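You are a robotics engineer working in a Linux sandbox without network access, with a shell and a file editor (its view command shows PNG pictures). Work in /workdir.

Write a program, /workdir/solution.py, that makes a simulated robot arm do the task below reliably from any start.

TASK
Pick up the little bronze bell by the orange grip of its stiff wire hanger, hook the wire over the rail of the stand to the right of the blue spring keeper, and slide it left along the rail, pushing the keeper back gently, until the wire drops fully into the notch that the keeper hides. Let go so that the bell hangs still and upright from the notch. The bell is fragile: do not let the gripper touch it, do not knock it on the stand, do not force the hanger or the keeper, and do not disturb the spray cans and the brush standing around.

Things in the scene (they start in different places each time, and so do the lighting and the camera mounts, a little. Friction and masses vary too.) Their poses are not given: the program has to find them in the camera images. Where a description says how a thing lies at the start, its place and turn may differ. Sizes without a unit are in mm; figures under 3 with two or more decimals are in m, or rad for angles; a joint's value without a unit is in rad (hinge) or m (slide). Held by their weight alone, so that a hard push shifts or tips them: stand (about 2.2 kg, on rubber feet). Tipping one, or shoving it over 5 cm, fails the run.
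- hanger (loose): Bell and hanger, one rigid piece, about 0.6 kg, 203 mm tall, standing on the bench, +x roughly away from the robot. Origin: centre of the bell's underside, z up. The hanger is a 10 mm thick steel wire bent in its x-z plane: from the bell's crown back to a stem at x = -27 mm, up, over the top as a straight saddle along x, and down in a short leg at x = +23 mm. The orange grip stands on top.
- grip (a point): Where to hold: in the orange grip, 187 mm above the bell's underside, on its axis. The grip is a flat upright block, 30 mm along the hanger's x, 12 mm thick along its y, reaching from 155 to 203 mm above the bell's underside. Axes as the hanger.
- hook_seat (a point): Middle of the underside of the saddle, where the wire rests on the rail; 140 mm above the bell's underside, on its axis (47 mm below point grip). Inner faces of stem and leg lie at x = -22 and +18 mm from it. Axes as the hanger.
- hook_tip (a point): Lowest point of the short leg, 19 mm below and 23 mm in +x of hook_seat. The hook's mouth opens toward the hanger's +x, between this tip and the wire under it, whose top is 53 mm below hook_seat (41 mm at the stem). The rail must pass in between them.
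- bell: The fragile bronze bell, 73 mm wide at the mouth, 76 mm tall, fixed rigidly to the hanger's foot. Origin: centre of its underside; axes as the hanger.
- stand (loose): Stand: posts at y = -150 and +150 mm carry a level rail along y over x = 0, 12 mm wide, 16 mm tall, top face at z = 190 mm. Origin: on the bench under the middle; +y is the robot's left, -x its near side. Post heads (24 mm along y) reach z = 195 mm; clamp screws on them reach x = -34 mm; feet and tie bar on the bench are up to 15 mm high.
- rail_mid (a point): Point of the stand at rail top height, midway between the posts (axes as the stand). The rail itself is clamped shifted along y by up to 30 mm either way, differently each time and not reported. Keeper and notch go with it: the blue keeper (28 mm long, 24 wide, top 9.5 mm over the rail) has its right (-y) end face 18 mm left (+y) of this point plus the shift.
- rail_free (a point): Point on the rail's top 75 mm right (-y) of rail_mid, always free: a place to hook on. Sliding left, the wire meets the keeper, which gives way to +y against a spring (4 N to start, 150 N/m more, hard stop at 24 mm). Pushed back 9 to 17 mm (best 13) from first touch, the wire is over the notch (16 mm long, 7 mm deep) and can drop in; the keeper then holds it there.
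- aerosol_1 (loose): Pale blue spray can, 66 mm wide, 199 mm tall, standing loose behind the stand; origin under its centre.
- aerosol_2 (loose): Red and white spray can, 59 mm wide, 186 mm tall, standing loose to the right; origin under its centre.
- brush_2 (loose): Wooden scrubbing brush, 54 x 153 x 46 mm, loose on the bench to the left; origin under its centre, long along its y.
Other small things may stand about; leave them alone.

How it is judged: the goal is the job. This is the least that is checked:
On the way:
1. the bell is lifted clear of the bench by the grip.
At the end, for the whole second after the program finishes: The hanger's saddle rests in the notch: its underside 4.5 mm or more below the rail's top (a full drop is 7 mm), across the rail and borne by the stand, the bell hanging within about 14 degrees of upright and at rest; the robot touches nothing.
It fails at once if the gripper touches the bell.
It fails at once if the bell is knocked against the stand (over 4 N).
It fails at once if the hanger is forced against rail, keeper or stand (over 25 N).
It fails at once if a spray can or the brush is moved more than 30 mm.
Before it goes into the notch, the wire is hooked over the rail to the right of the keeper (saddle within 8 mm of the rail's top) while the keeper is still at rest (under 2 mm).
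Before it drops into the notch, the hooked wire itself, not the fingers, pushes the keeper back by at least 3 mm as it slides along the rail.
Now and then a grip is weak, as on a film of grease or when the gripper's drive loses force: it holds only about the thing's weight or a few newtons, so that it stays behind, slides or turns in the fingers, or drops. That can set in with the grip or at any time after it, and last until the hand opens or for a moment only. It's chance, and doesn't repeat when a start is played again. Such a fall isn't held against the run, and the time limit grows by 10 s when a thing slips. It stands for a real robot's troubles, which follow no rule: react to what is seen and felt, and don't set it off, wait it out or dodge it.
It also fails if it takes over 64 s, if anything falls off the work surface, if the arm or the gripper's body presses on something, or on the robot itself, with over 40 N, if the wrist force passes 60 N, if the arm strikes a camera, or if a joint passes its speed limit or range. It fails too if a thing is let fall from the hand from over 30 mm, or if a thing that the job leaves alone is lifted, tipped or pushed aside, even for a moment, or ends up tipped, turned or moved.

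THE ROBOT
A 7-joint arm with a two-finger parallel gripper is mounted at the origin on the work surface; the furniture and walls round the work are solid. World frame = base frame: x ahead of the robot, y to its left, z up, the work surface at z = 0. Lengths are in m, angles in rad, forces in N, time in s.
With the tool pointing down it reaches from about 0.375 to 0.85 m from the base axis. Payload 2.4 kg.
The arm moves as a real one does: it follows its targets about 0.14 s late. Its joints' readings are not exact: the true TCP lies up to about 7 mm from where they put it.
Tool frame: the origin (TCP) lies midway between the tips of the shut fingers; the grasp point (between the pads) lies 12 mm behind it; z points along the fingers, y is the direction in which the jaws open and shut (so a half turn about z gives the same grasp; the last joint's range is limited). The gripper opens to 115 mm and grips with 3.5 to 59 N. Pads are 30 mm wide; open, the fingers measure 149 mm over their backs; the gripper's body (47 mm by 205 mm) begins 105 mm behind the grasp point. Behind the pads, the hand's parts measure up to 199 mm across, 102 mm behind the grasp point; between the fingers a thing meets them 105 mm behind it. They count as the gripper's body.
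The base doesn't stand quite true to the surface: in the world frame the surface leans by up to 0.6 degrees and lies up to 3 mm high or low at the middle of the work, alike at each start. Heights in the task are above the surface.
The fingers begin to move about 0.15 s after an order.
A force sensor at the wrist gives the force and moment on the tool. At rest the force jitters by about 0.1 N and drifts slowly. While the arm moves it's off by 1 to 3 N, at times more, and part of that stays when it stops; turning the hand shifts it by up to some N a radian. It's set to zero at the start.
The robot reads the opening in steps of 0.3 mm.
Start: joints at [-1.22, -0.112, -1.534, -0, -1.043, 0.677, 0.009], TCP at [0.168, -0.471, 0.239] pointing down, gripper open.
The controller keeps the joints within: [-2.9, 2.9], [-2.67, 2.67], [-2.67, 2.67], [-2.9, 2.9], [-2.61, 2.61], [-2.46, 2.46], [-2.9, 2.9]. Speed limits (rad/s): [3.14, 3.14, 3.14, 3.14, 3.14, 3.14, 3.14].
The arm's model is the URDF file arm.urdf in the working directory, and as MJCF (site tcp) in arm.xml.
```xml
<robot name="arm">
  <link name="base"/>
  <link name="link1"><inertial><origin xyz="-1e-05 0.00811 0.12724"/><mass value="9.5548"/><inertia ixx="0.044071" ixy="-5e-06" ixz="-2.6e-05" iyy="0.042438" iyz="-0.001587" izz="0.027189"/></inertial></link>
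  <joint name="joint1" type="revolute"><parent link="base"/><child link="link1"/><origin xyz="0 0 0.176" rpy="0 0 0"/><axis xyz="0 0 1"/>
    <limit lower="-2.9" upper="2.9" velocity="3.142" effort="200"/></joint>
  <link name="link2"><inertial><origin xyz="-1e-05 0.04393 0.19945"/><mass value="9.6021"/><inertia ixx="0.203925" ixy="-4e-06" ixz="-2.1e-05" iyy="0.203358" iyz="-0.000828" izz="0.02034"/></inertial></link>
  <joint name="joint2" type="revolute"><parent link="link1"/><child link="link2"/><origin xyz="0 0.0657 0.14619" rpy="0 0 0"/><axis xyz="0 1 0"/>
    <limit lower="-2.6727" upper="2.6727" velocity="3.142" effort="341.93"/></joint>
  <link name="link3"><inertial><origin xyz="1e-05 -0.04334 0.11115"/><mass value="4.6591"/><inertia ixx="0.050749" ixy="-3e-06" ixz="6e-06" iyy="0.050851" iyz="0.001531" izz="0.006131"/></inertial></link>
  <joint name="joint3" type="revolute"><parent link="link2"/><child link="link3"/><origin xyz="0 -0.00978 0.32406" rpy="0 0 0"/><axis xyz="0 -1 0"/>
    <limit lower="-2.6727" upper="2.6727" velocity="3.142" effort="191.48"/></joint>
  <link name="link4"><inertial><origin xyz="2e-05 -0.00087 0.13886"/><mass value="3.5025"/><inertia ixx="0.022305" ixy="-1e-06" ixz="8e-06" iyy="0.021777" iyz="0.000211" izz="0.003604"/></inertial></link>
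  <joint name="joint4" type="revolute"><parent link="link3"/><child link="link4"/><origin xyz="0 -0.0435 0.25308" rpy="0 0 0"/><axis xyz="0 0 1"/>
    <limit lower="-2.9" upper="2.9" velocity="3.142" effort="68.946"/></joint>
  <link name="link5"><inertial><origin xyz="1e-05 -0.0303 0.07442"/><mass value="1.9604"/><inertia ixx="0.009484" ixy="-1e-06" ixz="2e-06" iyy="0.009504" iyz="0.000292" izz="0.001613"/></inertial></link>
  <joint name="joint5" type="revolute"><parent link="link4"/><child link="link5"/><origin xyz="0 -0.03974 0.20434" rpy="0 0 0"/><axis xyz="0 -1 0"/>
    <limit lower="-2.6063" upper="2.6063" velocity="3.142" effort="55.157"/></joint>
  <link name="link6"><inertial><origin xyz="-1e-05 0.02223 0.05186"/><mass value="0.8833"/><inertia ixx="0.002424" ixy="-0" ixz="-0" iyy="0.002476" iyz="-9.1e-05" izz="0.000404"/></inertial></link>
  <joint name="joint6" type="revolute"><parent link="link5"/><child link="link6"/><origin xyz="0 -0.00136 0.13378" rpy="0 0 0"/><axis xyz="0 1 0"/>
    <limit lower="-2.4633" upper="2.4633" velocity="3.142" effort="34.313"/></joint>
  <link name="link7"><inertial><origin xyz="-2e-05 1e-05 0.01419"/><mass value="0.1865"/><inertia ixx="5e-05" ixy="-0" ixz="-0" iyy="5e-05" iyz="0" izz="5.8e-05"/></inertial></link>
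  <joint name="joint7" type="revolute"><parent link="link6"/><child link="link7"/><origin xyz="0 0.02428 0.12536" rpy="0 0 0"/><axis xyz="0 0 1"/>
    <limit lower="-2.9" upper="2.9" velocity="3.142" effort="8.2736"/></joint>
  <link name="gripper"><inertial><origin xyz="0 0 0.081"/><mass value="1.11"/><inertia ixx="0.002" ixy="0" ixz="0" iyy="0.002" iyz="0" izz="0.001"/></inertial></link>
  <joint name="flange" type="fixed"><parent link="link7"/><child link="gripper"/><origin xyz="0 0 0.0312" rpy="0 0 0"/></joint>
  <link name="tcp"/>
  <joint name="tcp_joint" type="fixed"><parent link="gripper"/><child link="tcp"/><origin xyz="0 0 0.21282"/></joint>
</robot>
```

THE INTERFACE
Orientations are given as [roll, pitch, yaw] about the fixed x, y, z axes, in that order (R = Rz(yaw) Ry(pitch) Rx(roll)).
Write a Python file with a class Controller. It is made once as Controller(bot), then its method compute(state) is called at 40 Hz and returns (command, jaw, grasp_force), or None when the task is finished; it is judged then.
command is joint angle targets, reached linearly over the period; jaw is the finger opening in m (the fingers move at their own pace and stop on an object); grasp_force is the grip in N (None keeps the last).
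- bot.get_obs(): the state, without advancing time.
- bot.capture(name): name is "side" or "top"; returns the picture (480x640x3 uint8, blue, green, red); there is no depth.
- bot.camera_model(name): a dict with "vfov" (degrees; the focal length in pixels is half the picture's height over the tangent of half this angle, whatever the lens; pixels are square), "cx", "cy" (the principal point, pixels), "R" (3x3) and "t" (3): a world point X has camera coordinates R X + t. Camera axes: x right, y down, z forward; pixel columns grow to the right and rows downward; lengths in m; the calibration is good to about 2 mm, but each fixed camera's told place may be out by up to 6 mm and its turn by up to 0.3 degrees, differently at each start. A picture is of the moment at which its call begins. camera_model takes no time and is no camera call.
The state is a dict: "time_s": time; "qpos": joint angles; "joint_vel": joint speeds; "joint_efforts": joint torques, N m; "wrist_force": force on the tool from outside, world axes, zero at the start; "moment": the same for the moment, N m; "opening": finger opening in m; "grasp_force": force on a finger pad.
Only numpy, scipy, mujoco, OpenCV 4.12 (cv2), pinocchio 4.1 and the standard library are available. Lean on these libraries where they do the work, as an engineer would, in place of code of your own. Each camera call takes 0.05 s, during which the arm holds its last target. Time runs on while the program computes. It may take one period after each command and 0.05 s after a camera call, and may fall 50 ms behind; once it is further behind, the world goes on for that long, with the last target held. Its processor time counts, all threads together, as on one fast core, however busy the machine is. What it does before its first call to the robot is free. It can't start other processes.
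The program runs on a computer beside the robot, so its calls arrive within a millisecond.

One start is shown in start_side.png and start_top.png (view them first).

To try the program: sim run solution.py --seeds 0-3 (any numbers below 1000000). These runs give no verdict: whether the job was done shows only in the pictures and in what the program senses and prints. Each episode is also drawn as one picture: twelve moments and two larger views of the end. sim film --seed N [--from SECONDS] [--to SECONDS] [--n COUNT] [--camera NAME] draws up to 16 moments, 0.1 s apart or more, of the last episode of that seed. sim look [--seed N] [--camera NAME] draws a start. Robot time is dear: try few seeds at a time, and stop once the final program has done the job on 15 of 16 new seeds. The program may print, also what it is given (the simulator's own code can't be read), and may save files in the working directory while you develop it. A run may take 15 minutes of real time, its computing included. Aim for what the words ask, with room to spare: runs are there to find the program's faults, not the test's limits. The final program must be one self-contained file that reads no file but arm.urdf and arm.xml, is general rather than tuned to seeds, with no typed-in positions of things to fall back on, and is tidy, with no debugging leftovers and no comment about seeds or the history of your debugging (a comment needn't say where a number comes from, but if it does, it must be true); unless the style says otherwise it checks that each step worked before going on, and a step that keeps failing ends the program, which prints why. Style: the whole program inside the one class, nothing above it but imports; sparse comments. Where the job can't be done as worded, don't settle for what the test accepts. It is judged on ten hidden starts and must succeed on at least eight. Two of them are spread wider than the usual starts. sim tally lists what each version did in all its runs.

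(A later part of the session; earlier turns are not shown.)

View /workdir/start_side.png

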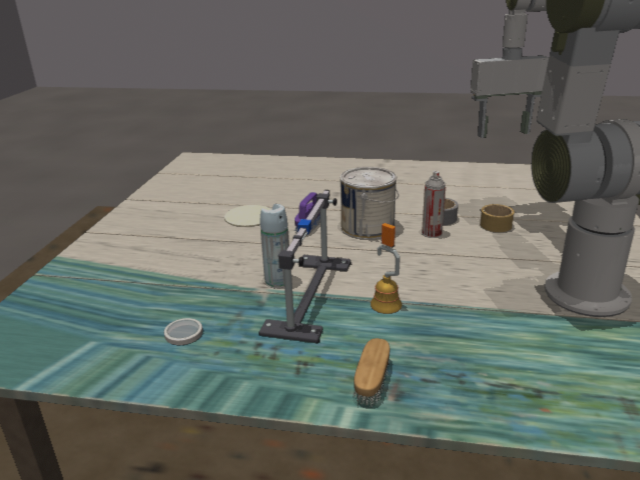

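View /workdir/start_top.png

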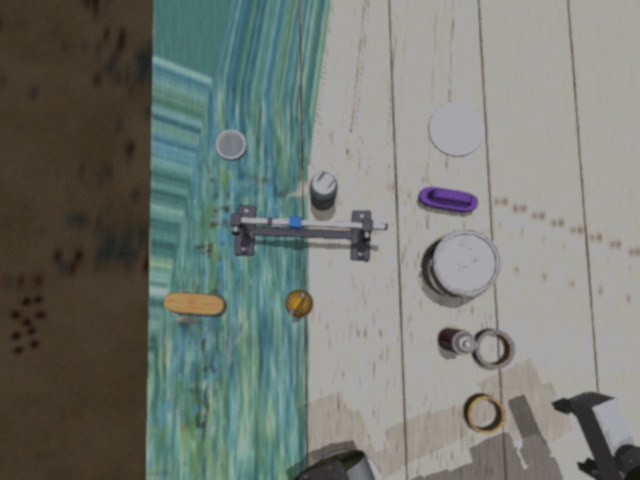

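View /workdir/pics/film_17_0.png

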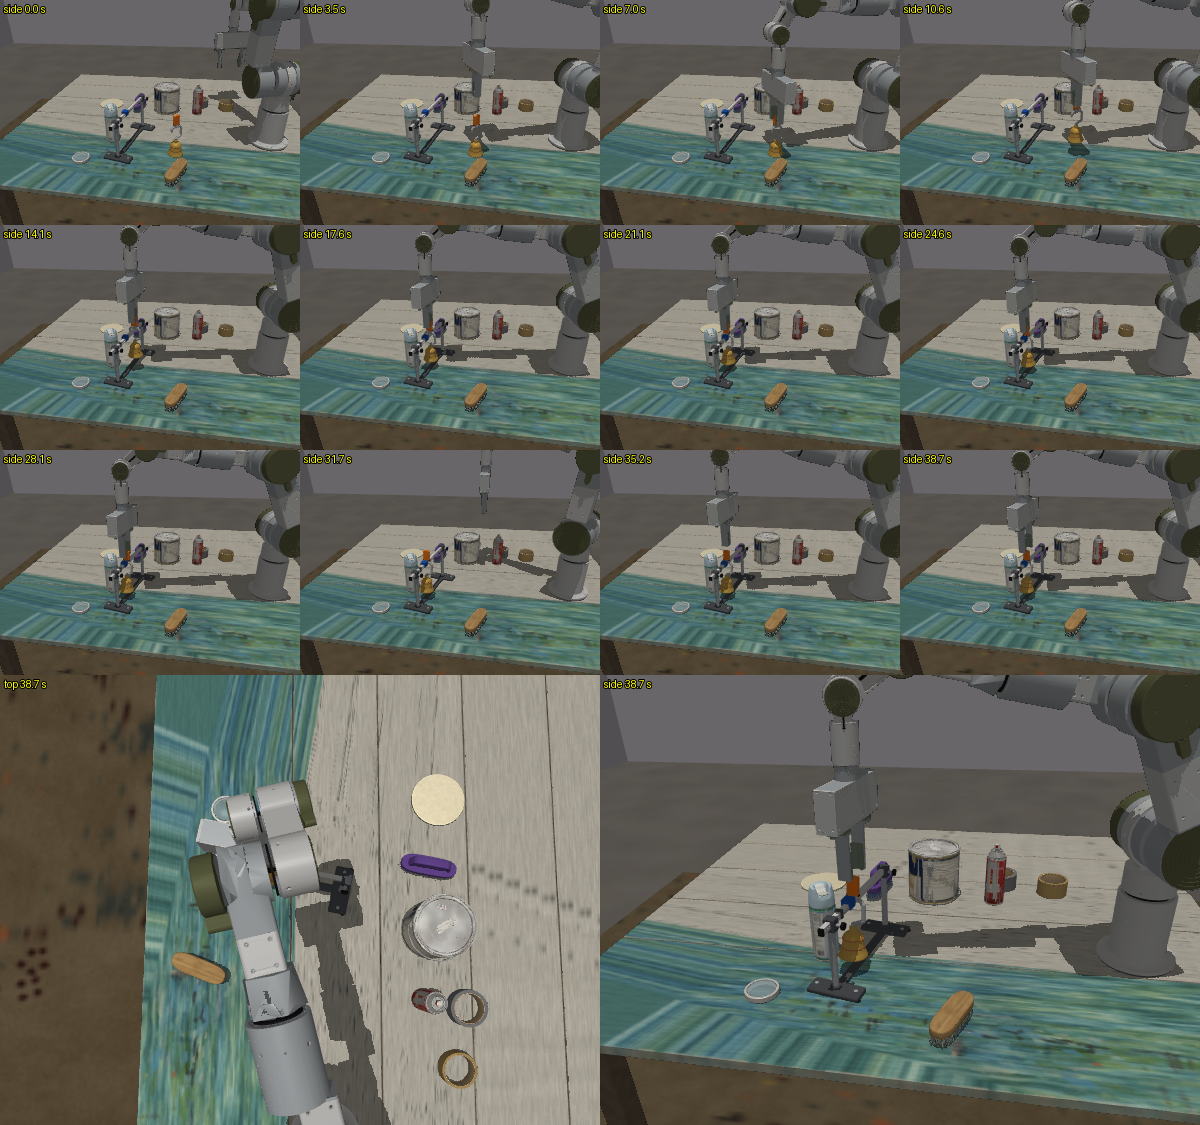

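```bash
cd /workdir; cat > inj_id.py <<'E'
    def run(s):
        yield from s.glide([s.target+[.02,0,.09],s.LOOKOUT,np.array([.63,.1,.30])],0.,speed=.3)
        yield from s.wait(.5)
        s.rail=np.array([.63,.1,.3-.034]);s.rail_axes=np.eye(3);s.seen_offset=np.zeros(3);s.rec=[]
        for v,T in (([0,0,-.006],2),([0,0,0],1.5),([0,0,.006],2),([0,.01,0],2),([0,0,-.006],2),([0,-.004,0],2)):
            for i in range(int(T/s.DT)):
                s.aim(s.target+np.array(v)*s.DT,0.);yield
                s.rec.append((s.q.copy(),s.state,s.target.copy(),s.tcp.copy()))
        pickle.dump(s.rec,open('/workdir/id.pkl','wb'))
E
python mk.py inj_id.py; sim run dev.py --seeds 2; python - <<'E'
import pickle,numpy as np
np.set_printoptions(suppress=True,linewidth=220,formatter={'float':lambda x:f'{x:6.1f}'})
r=pickle.load(open('id.pkl','rb'));q0=r[0][0];print(q0*57.3)
j=[0,1,2,4,5]
for q,st,c,p in r[::5]: print(f"{st['time_s']:.2f}",(p-[.63,.1,.3])*1e3,(c-p)*1e3,'q',(q-q0)[j]*1e3,'e',(q-st['qpos'])[j]*1e3,'tau',st['joint_efforts'][j])
E
```

```text
seed 2: ran (15.95 s)
  peaks (forces smoothed over 0.04 s; joint_speed as a share of its limit): {'wrist_N': 2.41, 'joint_speed': 0.33}
  printed:
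    /workdir/e/r1799223552.82.pkl
seed 2 drawn, picture: /workdir/pics/film_18_2.png
1 run
[   9.4   15.8  -59.6   -0.0  -51.4   53.2    9.4]
3.17 [  -0.1   -0.6    0.5] [   0.1    0.6   -0.6] q [   0.0    0.0    0.0    0.0    0.0] e [   0.8    0.9   -0.1    0.4   -0.2] tau [   9.1  -38.2   48.1    5.3    1.3]
3.30 [  -0.2   -0.4   -0.0] [   0.2    0.4   -0.9] q [  -0.0   -0.2   -1.6    0.1   -1.3] e [   0.3    0.0   -1.6    0.4   -1.5] tau [   9.2  -39.5   45.7    5.4    1.1]
3.42 [  -0.0   -0.2    0.1] [   0.0    0.2   -1.7] q [   0.0   -0.4   -3.2    0.2   -2.6] e [   0.1   -0.1   -3.3    0.2   -2.9] tau [   9.2  -39.4   40.2    5.4    0.2]
3.55 [  -0.0   -0.1    0.0] [   0.0    0.1   -2.4] q [  -0.0   -0.5   -4.8    0.3   -3.9] e [  -0.0   -0.4   -4.8    0.2   -4.2] tau [   9.3  -40.4   32.6    5.4   -0.9]
3.67 [   0.4   -0.1   -0.2] [  -0.4    0.1   -2.9] q [   0.0   -0.7   -6.4    0.4   -5.2] e [  -0.0   -0.3   -5.7    0.0   -4.1] tau [   9.2  -41.8   29.0    5.3   -1.4]
3.80 [   0.1   -0.1   -2.4] [  -0.1    0.1   -1.5] q [   0.0   -0.9   -8.0    0.5   -6.5] e [  -0.0   -0.8   -3.7    0.2   -3.0] tau [   9.2  -43.6   30.7    5.4   -1.3]
3.92 [  -0.0   -0.1   -3.7] [   0.0    0.1   -0.9] q [   0.0   -1.1   -9.5    0.7   -7.8] e [  -0.0   -0.8   -2.7    0.2   -2.2] tau [   9.2  -46.0   30.2    5.5   -1.4]
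4.05 [  -0.1   -0.1   -5.0] [   0.1    0.1   -0.4] q [   0.0   -1.2  -11.1    0.8   -9.1] e [  -0.0   -1.1   -2.1    0.3   -1.9] tau [   9.1  -48.7   30.4    5.6   -1.4]
4.17 [   0.0   -0.1   -5.9] [  -0.0    0.1   -0.3] q [   0.0   -1.4  -12.7    0.9  -10.4] e [  -0.0   -1.2   -1.9    0.0   -1.6] tau [   9.1  -51.9   30.2    5.3   -1.4]
4.30 [  -0.0   -0.1   -6.8] [   0.0    0.1   -0.1] q [  -0.0   -1.6  -14.3    1.0  -11.7] e [  -0.0   -1.4   -1.8    0.1   -1.5] tau [   9.1  -55.4   30.2    5.4   -1.3]
4.42 [  -0.1   -0.1   -7.7] [   0.1    0.1    0.1] q [  -0.0   -1.7  -15.8    1.1  -13.0] e [  -0.0   -1.5   -1.7    0.2   -1.4] tau [   9.0  -59.3   30.2    5.5   -1.4]
4.55 [  -0.1   -0.1   -8.6] [   0.1    0.1    0.2] q [   0.0   -1.9  -17.4    1.3  -14.3] e [  -0.0   -1.7   -1.7    0.3   -1.4] tau [   9.0  -63.6   30.3    5.6   -1.3]
4.67 [   0.1   -0.1   -9.4] [  -0.1    0.1    0.3] q [   0.0   -2.0  -19.0    1.4  -15.6] e [  -0.0   -1.8   -1.7   -0.1   -1.3] tau [   9.0  -68.3   30.2    5.3   -1.4]
4.80 [  -0.0   -0.1  -10.3] [   0.0    0.1    0.4] q [   0.0   -2.2  -20.5    1.5  -16.9] e [  -0.0   -2.0   -1.7    0.1   -1.4] tau [   8.9  -73.3   30.3    5.4   -1.4]
4.92 [  -0.1   -0.1  -10.8] [   0.1    0.1    0.1] q [   0.0   -2.3  -22.1    1.6  -18.1] e [  -0.0   -1.5   -1.5    0.2   -1.4] tau [   8.9  -71.8   30.5    5.5   -1.4]
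5.05 [  -0.0   -0.1  -10.8] [   0.0    0.1   -0.6] q [   0.0   -2.5  -23.6    1.8  -19.4] e [  -0.0   -0.6   -1.8    0.3   -1.4] tau [   8.9  -70.7   30.1    5.4   -1.4]
5.17 [   0.1   -0.1  -11.4] [  -0.1    0.1   -0.6] q [  -0.0   -2.6  -24.9    1.9  -20.4] e [  -0.0   -0.3   -1.4   -0.0   -1.1] tau [   8.9  -71.2   30.2    5.4   -1.4]
5.30 [  -0.0   -0.1  -12.0] [   0.0    0.1    0.0] q [  -0.0   -2.6  -24.9    1.9  -20.4] e [  -0.0   -0.1   -0.1    0.0   -0.2] tau [   8.8  -71.5   30.7    5.4   -1.3]
5.42 [   0.0   -0.1  -12.0] [  -0.0    0.1    0.0] q [  -0.0   -2.6  -24.9    1.9  -20.4] e [  -0.0   -0.0   -0.0   -0.0   -0.0] tau [   8.8  -71.2   30.5    5.4   -1.4]
5.55 [   0.0   -0.1  -12.0] [  -0.0    0.1   -0.0] q [  -0.0   -2.6  -24.9    1.9  -20.4] e [  -0.0    0.0    0.0   -0.0   -0.0] tau [   8.7  -71.2   30.5    5.4   -1.4]
5.67 [   0.0   -0.1  -12.0] [  -0.0    0.1   -0.0] q [  -0.0   -2.6  -24.9    1.9  -20.4] e [  -0.0    0.0   -0.0   -0.0   -0.0] tau [   8.7  -71.2   30.5    5.4   -1.4]
5.80 [   0.0   -0.1  -12.0] [  -0.0    0.1   -0.0] q [  -0.0   -2.6  -24.9    1.9  -20.4] e [  -0.0    0.0    0.0   -0.0    0.0] tau [   8.7  -71.2   30.5    5.3   -1.4]
5.92 [   0.0   -0.1  -12.0] [  -0.0    0.1   -0.0] q [  -0.0   -2.6  -24.9    1.9  -20.4] e [  -0.0    0.0    0.0   -0.0    0.0] tau [   8.7  -71.2   30.6    5.3   -1.4]
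6.05 [   0.0   -0.1  -12.0] [  -0.0    0.1   -0.0] q [   0.0   -2.6  -24.9    1.9  -20.4] e [  -0.0    0.0    0.0   -0.0    0.0] tau [   8.6  -71.2   30.6    5.3   -1.4]
6.17 [   0.0   -0.1  -12.0] [  -0.0    0.1   -0.0] q [   0.0   -2.6  -24.9    1.9  -20.4] e [  -0.0    0.0    0.0   -0.0    0.0] tau [   8.6  -71.2   30.6    5.3   -1.4]
6.30 [   0.0   -0.1  -12.0] [  -0.0    0.1   -0.0] q [  -0.0   -2.6  -24.9    1.9  -20.4] e [  -0.0    0.0    0.0   -0.0    0.0] tau [   8.5  -71.2   30.5    5.3   -1.4]
6.42 [   0.0   -0.1  -12.0] [  -0.0    0.1   -0.0] q [   0.0   -2.6  -24.9    1.9  -20.4] e [  -0.0    0.0    0.0   -0.0   -0.0] tau [   8.5  -71.2   30.5    5.3   -1.4]
6.55 [   0.0   -0.1  -12.0] [  -0.0    0.1   -0.0] q [  -0.0   -2.6  -24.9    1.9  -20.4] e [  -0.0    0.0    0.0   -0.0    0.0] tau [   8.5  -71.2   30.6    5.3   -1.4]
6.67 [   0.0   -0.1  -12.0] [  -0.0    0.1    0.1] q [   0.0   -2.5  -24.6    1.8  -20.2] e [  -0.0    0.1    0.3   -0.1    0.3] tau [   8.4  -71.2   30.6    5.3   -1.4]
6.80 [   0.0   -0.1  -12.0] [  -0.0    0.1    0.9] q [   0.0   -2.4  -23.0    1.7  -18.9] e [  -0.0    0.2    1.9   -0.2    1.5] tau [   8.4  -70.7   33.6    5.2   -1.0]
6.92 [   0.0   -0.1  -12.0] [  -0.0    0.1    1.6] q [   0.0   -2.3  -21.5    1.6  -17.6] e [  -0.0    0.3    3.4   -0.3    2.8] tau [   8.4  -69.7   39.3    5.1   -0.3]
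7.05 [   0.0   -0.1  -12.0] [  -0.0    0.1    2.4] q [   0.0   -2.1  -19.9    1.5  -16.3] e [  -0.0    0.5    5.0   -0.4    4.1] tau [   8.4  -68.3   47.0    4.9    0.8]
7.17 [  -0.1   -0.1  -11.6] [   0.1    0.1    2.7] q [   0.0   -2.0  -18.3    1.3  -15.1] e [  -0.0    0.5    5.6   -0.5    4.2] tau [   8.3  -66.7   49.8    4.6    1.3]
7.30 [   0.3   -0.1   -9.4] [  -0.3    0.1    1.3] q [   0.0   -1.8  -16.8    1.2  -13.8] e [  -0.0    0.9    3.5   -0.7    3.0] tau [   8.3  -64.7   48.1    4.4    1.4]
7.42 [   0.3    0.2   -8.1] [  -0.3   -0.2    0.8] q [   0.0   -1.7  -15.2    1.1  -12.5] e [  -0.0    0.9    2.6   -0.8    2.2] tau [   8.3  -62.1   48.8    4.0    1.3]
7.55 [   0.4    0.2   -6.9] [  -0.4   -0.2    0.3] q [   0.0   -1.5  -13.6    1.0  -11.2] e [  -0.0    1.1    2.1   -0.9    1.9] tau [   8.2  -59.2   48.5    3.6    1.4]
7.67 [   0.4    0.2   -6.0] [  -0.4   -0.2    0.1] q [   0.0   -1.3  -12.1    0.8   -9.9] e [  -0.0    1.3    1.9   -1.0    1.6] tau [   8.2  -55.8   48.7    3.2    1.4]
7.80 [   0.5    0.2   -5.0] [  -0.5   -0.2   -0.1] q [   0.0   -1.2  -10.5    0.7   -8.6] e [  -0.0    1.4    1.8   -1.1    1.5] tau [   8.1  -52.1   48.6    2.8    1.4]
7.92 [   0.5    0.2   -4.1] [  -0.5   -0.2   -0.2] q [   0.0   -1.0   -8.9    0.6   -7.3] e [  -0.0    1.6    1.7   -1.2    1.5] tau [   8.1  -48.0   48.7    2.3    1.3]
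8.05 [   0.6    0.2   -3.2] [  -0.6   -0.2   -0.4] q [   0.0   -0.8   -7.3    0.5   -6.0] e [  -0.0    1.8    1.7   -1.4    1.4] tau [   8.1  -43.5   48.6    1.7    1.3]
8.18 [   0.6    0.2   -2.4] [  -0.6   -0.2   -0.5] q [   0.0   -0.7   -5.7    0.4   -4.7] e [  -0.0    2.0    1.7   -1.4    1.5] tau [   8.0  -38.5   48.6    1.4    1.4]
8.30 [   0.3    0.1   -1.7] [  -0.3   -0.1   -0.4] q [   0.0   -0.5   -4.1    0.3   -3.4] e [  -0.0    1.9    1.5   -0.7    1.3] tau [   8.0  -37.8   48.2    1.5    1.3]
8.43 [   0.1    0.1   -1.7] [  -0.1   -0.1    0.4] q [   0.0   -0.3   -2.6    0.2   -2.1] e [  -0.0    0.9    1.8   -0.4    1.4] tau [   8.0  -39.2   48.8    1.5    1.4]
8.55 [   0.1    0.1   -1.3] [  -0.1   -0.1    0.7] q [   0.0   -0.1   -1.0    0.1   -0.8] e [  -0.0    0.4    1.8   -0.3    1.4] tau [   8.0  -39.0   48.6    1.5    1.3]
8.68 [   0.0    0.1   -0.6] [  -0.0    0.1    0.6] q [   0.4    0.2    0.4    0.0    0.3] e [   0.4    0.4    1.5   -0.1    1.2] tau [   7.9  -38.8   48.6    1.5    1.4]
8.80 [   0.1    0.1    0.0] [  -0.1    1.4   -0.0] q [   2.3    0.7    1.1    0.3    0.6] e [   2.2    0.7    0.7    0.2    0.5] tau [  10.1  -38.3   48.2    1.5    1.3]
8.93 [  -0.1    1.3   -0.0] [   0.1    1.4    0.0] q [   4.3    1.3    1.7    0.5    0.9] e [   2.3    0.6    0.7    0.5    0.4] tau [   9.2  -38.7   48.5    1.8    1.4]
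9.05 [  -0.2    2.6   -0.1] [   0.2    1.4    0.1] q [   6.2    1.9    2.3    0.8    1.2] e [   2.2    0.6    0.7    0.7    0.3] tau [   9.3  -38.9   48.6    2.1    1.3]
9.18 [  -0.3    3.9   -0.1] [   0.3    1.3    0.1] q [   8.1    2.5    2.9    1.1    1.5] e [   2.1    0.6    0.7    1.0    0.3] tau [   9.3  -38.8   48.5    2.5    1.4]
9.30 [  -0.4    5.2   -0.1] [   0.4    1.3    0.1] q [  10.0    3.1    3.6    1.3    1.9] e [   2.0    0.6    0.7    1.2    0.3] tau [   9.3  -38.8   48.5    3.0    1.3]
9.43 [  -0.6    6.4   -0.1] [   0.6    1.3    0.1] q [  12.0    3.7    4.2    1.6    2.2] e [   2.0    0.6    0.7    1.5    0.3] tau [   9.3  -38.9   48.5    3.7    1.4]
9.55 [  -0.7    7.6   -0.2] [   0.7    1.4    0.2] q [  13.9    4.3    4.9    1.9    2.5] e [   2.0    0.6    0.7    1.8    0.3] tau [   9.3  -38.9   48.5    4.4    1.4]
9.68 [  -0.8    8.9   -0.2] [   0.8    1.4    0.2] q [  15.8    4.9    5.6    2.2    2.8] e [   2.0    0.6    0.7    2.1    0.3] tau [   9.3  -38.9   48.5    5.3    1.4]
9.80 [  -0.6   10.1   -0.2] [   0.6    1.4    0.2] q [  17.7    5.6    6.2    2.5    3.2] e [   2.0    0.6    0.7    1.7    0.3] tau [   9.3  -39.0   48.6    5.4    1.3]
9.93 [  -0.3   11.4   -0.1] [   0.3    1.3    0.1] q [  19.7    6.2    6.9    2.7    3.5] e [   2.0    0.7    0.7    1.0    0.4] tau [   9.3  -38.9   48.5    5.4    1.4]
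10.05 [  -0.2   12.7   -0.1] [   0.2    1.3    0.1] q [  21.6    6.8    7.6    3.0    3.8] e [   2.0    0.7    0.7    0.7    0.4] tau [   9.3  -39.0   48.5    5.4    1.4]
10.18 [  -0.1   14.0   -0.0] [   0.1    1.3    0.0] q [  23.5    7.5    8.3    3.3    4.2] e [   2.0    0.7    0.7    0.5    0.4] tau [   9.3  -39.0   48.5    5.4    1.3]
10.30 [  -0.1   15.2   -0.0] [   0.1    1.3    0.0] q [  25.4    8.1    9.0    3.6    4.5] e [   2.0    0.7    0.7    0.4    0.4] tau [   9.3  -39.1   48.5    5.4    1.4]
10.43 [  -0.0   16.5   -0.0] [   0.0    1.3    0.0] q [  27.3    8.8    9.7    3.9    4.9] e [   2.0    0.7    0.8    0.4    0.4] tau [   9.3  -39.1   48.5    5.4    1.3]
10.55 [  -0.0   17.7   -0.0] [   0.0    1.3    0.0] q [  29.2    9.5   10.5    4.2    5.2] e [   2.0    0.7    0.8    0.4    0.4] tau [   9.3  -39.2   48.5    5.4    1.3]
10.68 [  -0.0   19.0   -0.0] [   0.0    1.0   -0.1] q [  30.8   10.0   10.7    4.5    5.2] e [   1.6    0.5    0.3    0.3    0.0] tau [   9.3  -39.2   48.5    5.4    1.3]
10.80 [  -0.0   20.0   -0.1] [   0.0   -0.0   -0.8] q [  30.8    9.8    9.1    4.6    3.9] e [   0.1   -0.1   -1.6    0.1   -1.4] tau [   8.5  -39.5   46.4    5.4    1.1]
10.93 [   0.0   20.0   -0.1] [  -0.0   -0.0   -1.6] q [  30.8    9.6    7.5    4.7    2.6] e [   0.0   -0.3   -3.2    0.1   -2.7] tau [   9.2  -40.6   41.0    5.5    0.4]
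11.05 [   0.0   20.1   -0.1] [  -0.0   -0.1   -2.3] q [  30.8    9.4    5.9    4.8    1.3] e [   0.0   -0.5   -4.7    0.1   -4.0] tau [   9.0  -41.9   33.5    5.5   -0.8]
11.18 [   0.3   20.1   -0.2] [  -0.3   -0.1   -2.9] q [  30.8    9.2    4.3    4.9    0.0] e [   0.0   -0.5   -5.9    0.0   -4.4] tau [   9.0  -43.7   29.0    5.4   -1.4]
11.30 [   0.1   20.1   -2.4] [  -0.1   -0.1   -1.5] q [  30.8    9.1    2.8    5.0   -1.3] e [   0.0   -0.9   -3.9    0.1   -3.1] tau [   9.0  -45.8   30.5    5.3   -1.4]
11.43 [  -0.0   20.1   -3.8] [   0.0   -0.1   -0.9] q [  30.8    8.9    1.2    5.1   -2.6] e [   0.0   -1.0   -2.8    0.1   -2.3] tau [   9.1  -48.6   30.2    5.4   -1.4]
11.55 [  -0.1   20.0   -5.0] [   0.1   -0.0   -0.4] q [  30.8    8.7   -0.4    5.2   -3.9] e [   0.0   -1.2   -2.2    0.3   -1.9] tau [   9.1  -51.7   30.3    5.5   -1.4]
11.68 [  -0.2   20.0   -6.0] [   0.2   -0.0   -0.1] q [  30.8    8.6   -2.0    5.3   -5.2] e [   0.0   -1.3   -1.9    0.3   -1.7] tau [   9.1  -55.3   30.2    5.4   -1.4]
11.80 [  -0.0   20.1   -6.9] [   0.0   -0.1    0.0] q [  30.8    8.4   -3.6    5.5   -6.5] e [   0.0   -1.5   -1.8    0.0   -1.5] tau [   9.1  -59.2   30.2    5.4   -1.3]
11.93 [  -0.1   20.1   -7.8] [   0.1   -0.1    0.2] q [  30.8    8.2   -5.1    5.6   -7.8] e [   0.0   -1.7   -1.7    0.1   -1.5] tau [   9.1  -63.5   30.3    5.4   -1.3]
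12.05 [  -0.1   20.0   -8.7] [   0.1   -0.0    0.3] q [  30.8    8.1   -6.7    5.7   -9.1] e [   0.0   -1.8   -1.7    0.2   -1.4] tau [   9.1  -68.1   30.2    5.6   -1.4]
12.18 [  -0.1   20.0   -9.5] [   0.1   -0.0    0.4] q [  30.8    7.9   -8.3    5.8  -10.4] e [   0.0   -2.0   -1.6    0.1   -1.4] tau [   9.1  -73.2   30.3    5.4   -1.4]
12.30 [  -0.1   20.1  -10.1] [   0.1   -0.1    0.2] q [  30.8    7.8   -9.8    5.9  -11.7] e [   0.0   -1.6   -1.5    0.0   -1.4] tau [   9.1  -72.5   30.6    5.4   -1.4]
12.43 [   0.0   20.1  -10.1] [  -0.0   -0.1   -0.5] q [  30.8    7.6  -11.4    6.1  -13.0] e [   0.0   -0.7   -1.8    0.1   -1.4] tau [   9.1  -71.3   30.0    5.5   -1.3]
12.55 [  -0.1   20.1  -10.7] [   0.1   -0.1   -0.7] q [  30.8    7.5  -13.0    6.2  -14.2] e [   0.0   -0.3   -1.7    0.3   -1.4] tau [   9.2  -71.7   30.2    5.6   -1.4]
12.68 [  -0.0   20.1  -11.4] [   0.0   -0.2   -0.6] q [  30.6    7.3  -14.3    6.3  -15.3] e [  -0.1   -0.3   -1.4    0.0   -1.2] tau [   9.2  -71.8   30.3    5.4   -1.4]
12.80 [  -0.0   20.1  -12.0] [   0.0   -0.7   -0.0] q [  29.8    7.0  -14.5    6.1  -15.4] e [  -0.9   -0.4   -0.4   -0.2   -0.4] tau [   7.2  -72.1   30.6    5.3   -1.4]
12.93 [  -0.0   20.1  -12.0] [   0.0   -1.2   -0.0] q [  29.1    6.8  -14.8    6.0  -15.6] e [  -1.7   -0.3   -0.3   -0.4   -0.2] tau [   4.1  -71.9   30.3    5.2   -1.4]
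13.05 [  -0.0   20.1  -11.9] [   0.0   -1.7   -0.1] q [  28.3    6.5  -15.1    5.9  -15.7] e [  -2.4   -0.2   -0.4   -0.5   -0.2] tau [   0.1  -71.7   30.3    4.9   -1.4]
13.18 [  -0.1   20.1  -11.9] [   0.1   -2.2   -0.1] q [  27.6    6.2  -15.4    5.8  -15.9] e [  -3.2   -0.3   -0.3   -0.6   -0.1] tau [  -4.9  -71.8   30.3    4.7   -1.3]
13.30 [  -0.1   20.0  -11.9] [   0.1   -2.6   -0.1] q [  26.8    6.0  -15.7    5.7  -16.0] e [  -3.9   -0.3   -0.3   -0.7   -0.1] tau [  -8.9  -71.8   30.4    4.4   -1.3]
13.43 [   0.0   19.0  -11.9] [  -0.0   -2.1   -0.1] q [  26.0    5.7  -16.0    5.6  -16.1] e [  -3.1   -0.3   -0.3   -0.8   -0.2] tau [  -8.1  -71.7   30.3    4.0   -1.4]
13.55 [   0.2   17.8  -11.9] [  -0.2   -1.4   -0.1] q [  25.3    5.4  -16.3    5.4  -16.3] e [  -2.0   -0.3   -0.3   -1.0   -0.1] tau [  -8.2  -71.8   30.4    3.6   -1.4]
13.68 [   0.4   16.9  -11.9] [  -0.4   -1.0   -0.1] q [  24.5    5.2  -16.6    5.3  -16.4] e [  -1.2   -0.3   -0.3   -1.1   -0.1] tau [  -8.2  -71.8   30.3    3.2   -1.4]
13.80 [   0.4   16.2  -11.9] [  -0.4   -0.8   -0.1] q [  23.7    4.9  -16.8    5.2  -16.5] e [  -0.9   -0.3   -0.3   -1.2   -0.1] tau [  -8.1  -71.7   30.3    2.7   -1.3]
13.93 [   0.5   15.6  -11.9] [  -0.5   -0.7   -0.1] q [  23.0    4.7  -17.1    5.1  -16.7] e [  -0.8   -0.3   -0.3   -1.3   -0.1] tau [  -8.2  -71.7   30.4    2.2   -1.4]
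14.05 [   0.6   15.1  -11.9] [  -0.6   -0.7   -0.1] q [  22.2    4.4  -17.4    5.0  -16.8] e [  -0.8   -0.3   -0.3   -1.4   -0.1] tau [  -8.2  -71.7   30.4    1.6   -1.4]
14.18 [   0.5   14.6  -11.9] [  -0.5   -0.7   -0.1] q [  21.4    4.1  -17.7    4.9  -16.9] e [  -0.8   -0.3   -0.3   -1.3   -0.1] tau [  -8.3  -71.7   30.3    1.4   -1.3]
14.30 [   0.2   14.0  -12.0] [  -0.2   -0.6   -0.0] q [  20.7    3.9  -17.9    4.7  -17.1] e [  -0.8   -0.3   -0.3   -0.7   -0.2] tau [  -8.3  -71.7   30.3    1.5   -1.4]
14.43 [   0.0   13.5  -12.0] [  -0.0   -0.6   -0.0] q [  19.9    3.6  -18.2    4.6  -17.2] e [  -0.8   -0.3   -0.3   -0.4   -0.3] tau [  -8.3  -71.6   30.3    1.4   -1.5]
14.55 [   0.1   13.0  -12.0] [  -0.1   -0.6   -0.0] q [  19.1    3.4  -18.5    4.5  -17.3] e [  -0.8   -0.3   -0.3   -0.3    0.0] tau [  -8.3  -71.6   30.3    1.4   -1.3]
```

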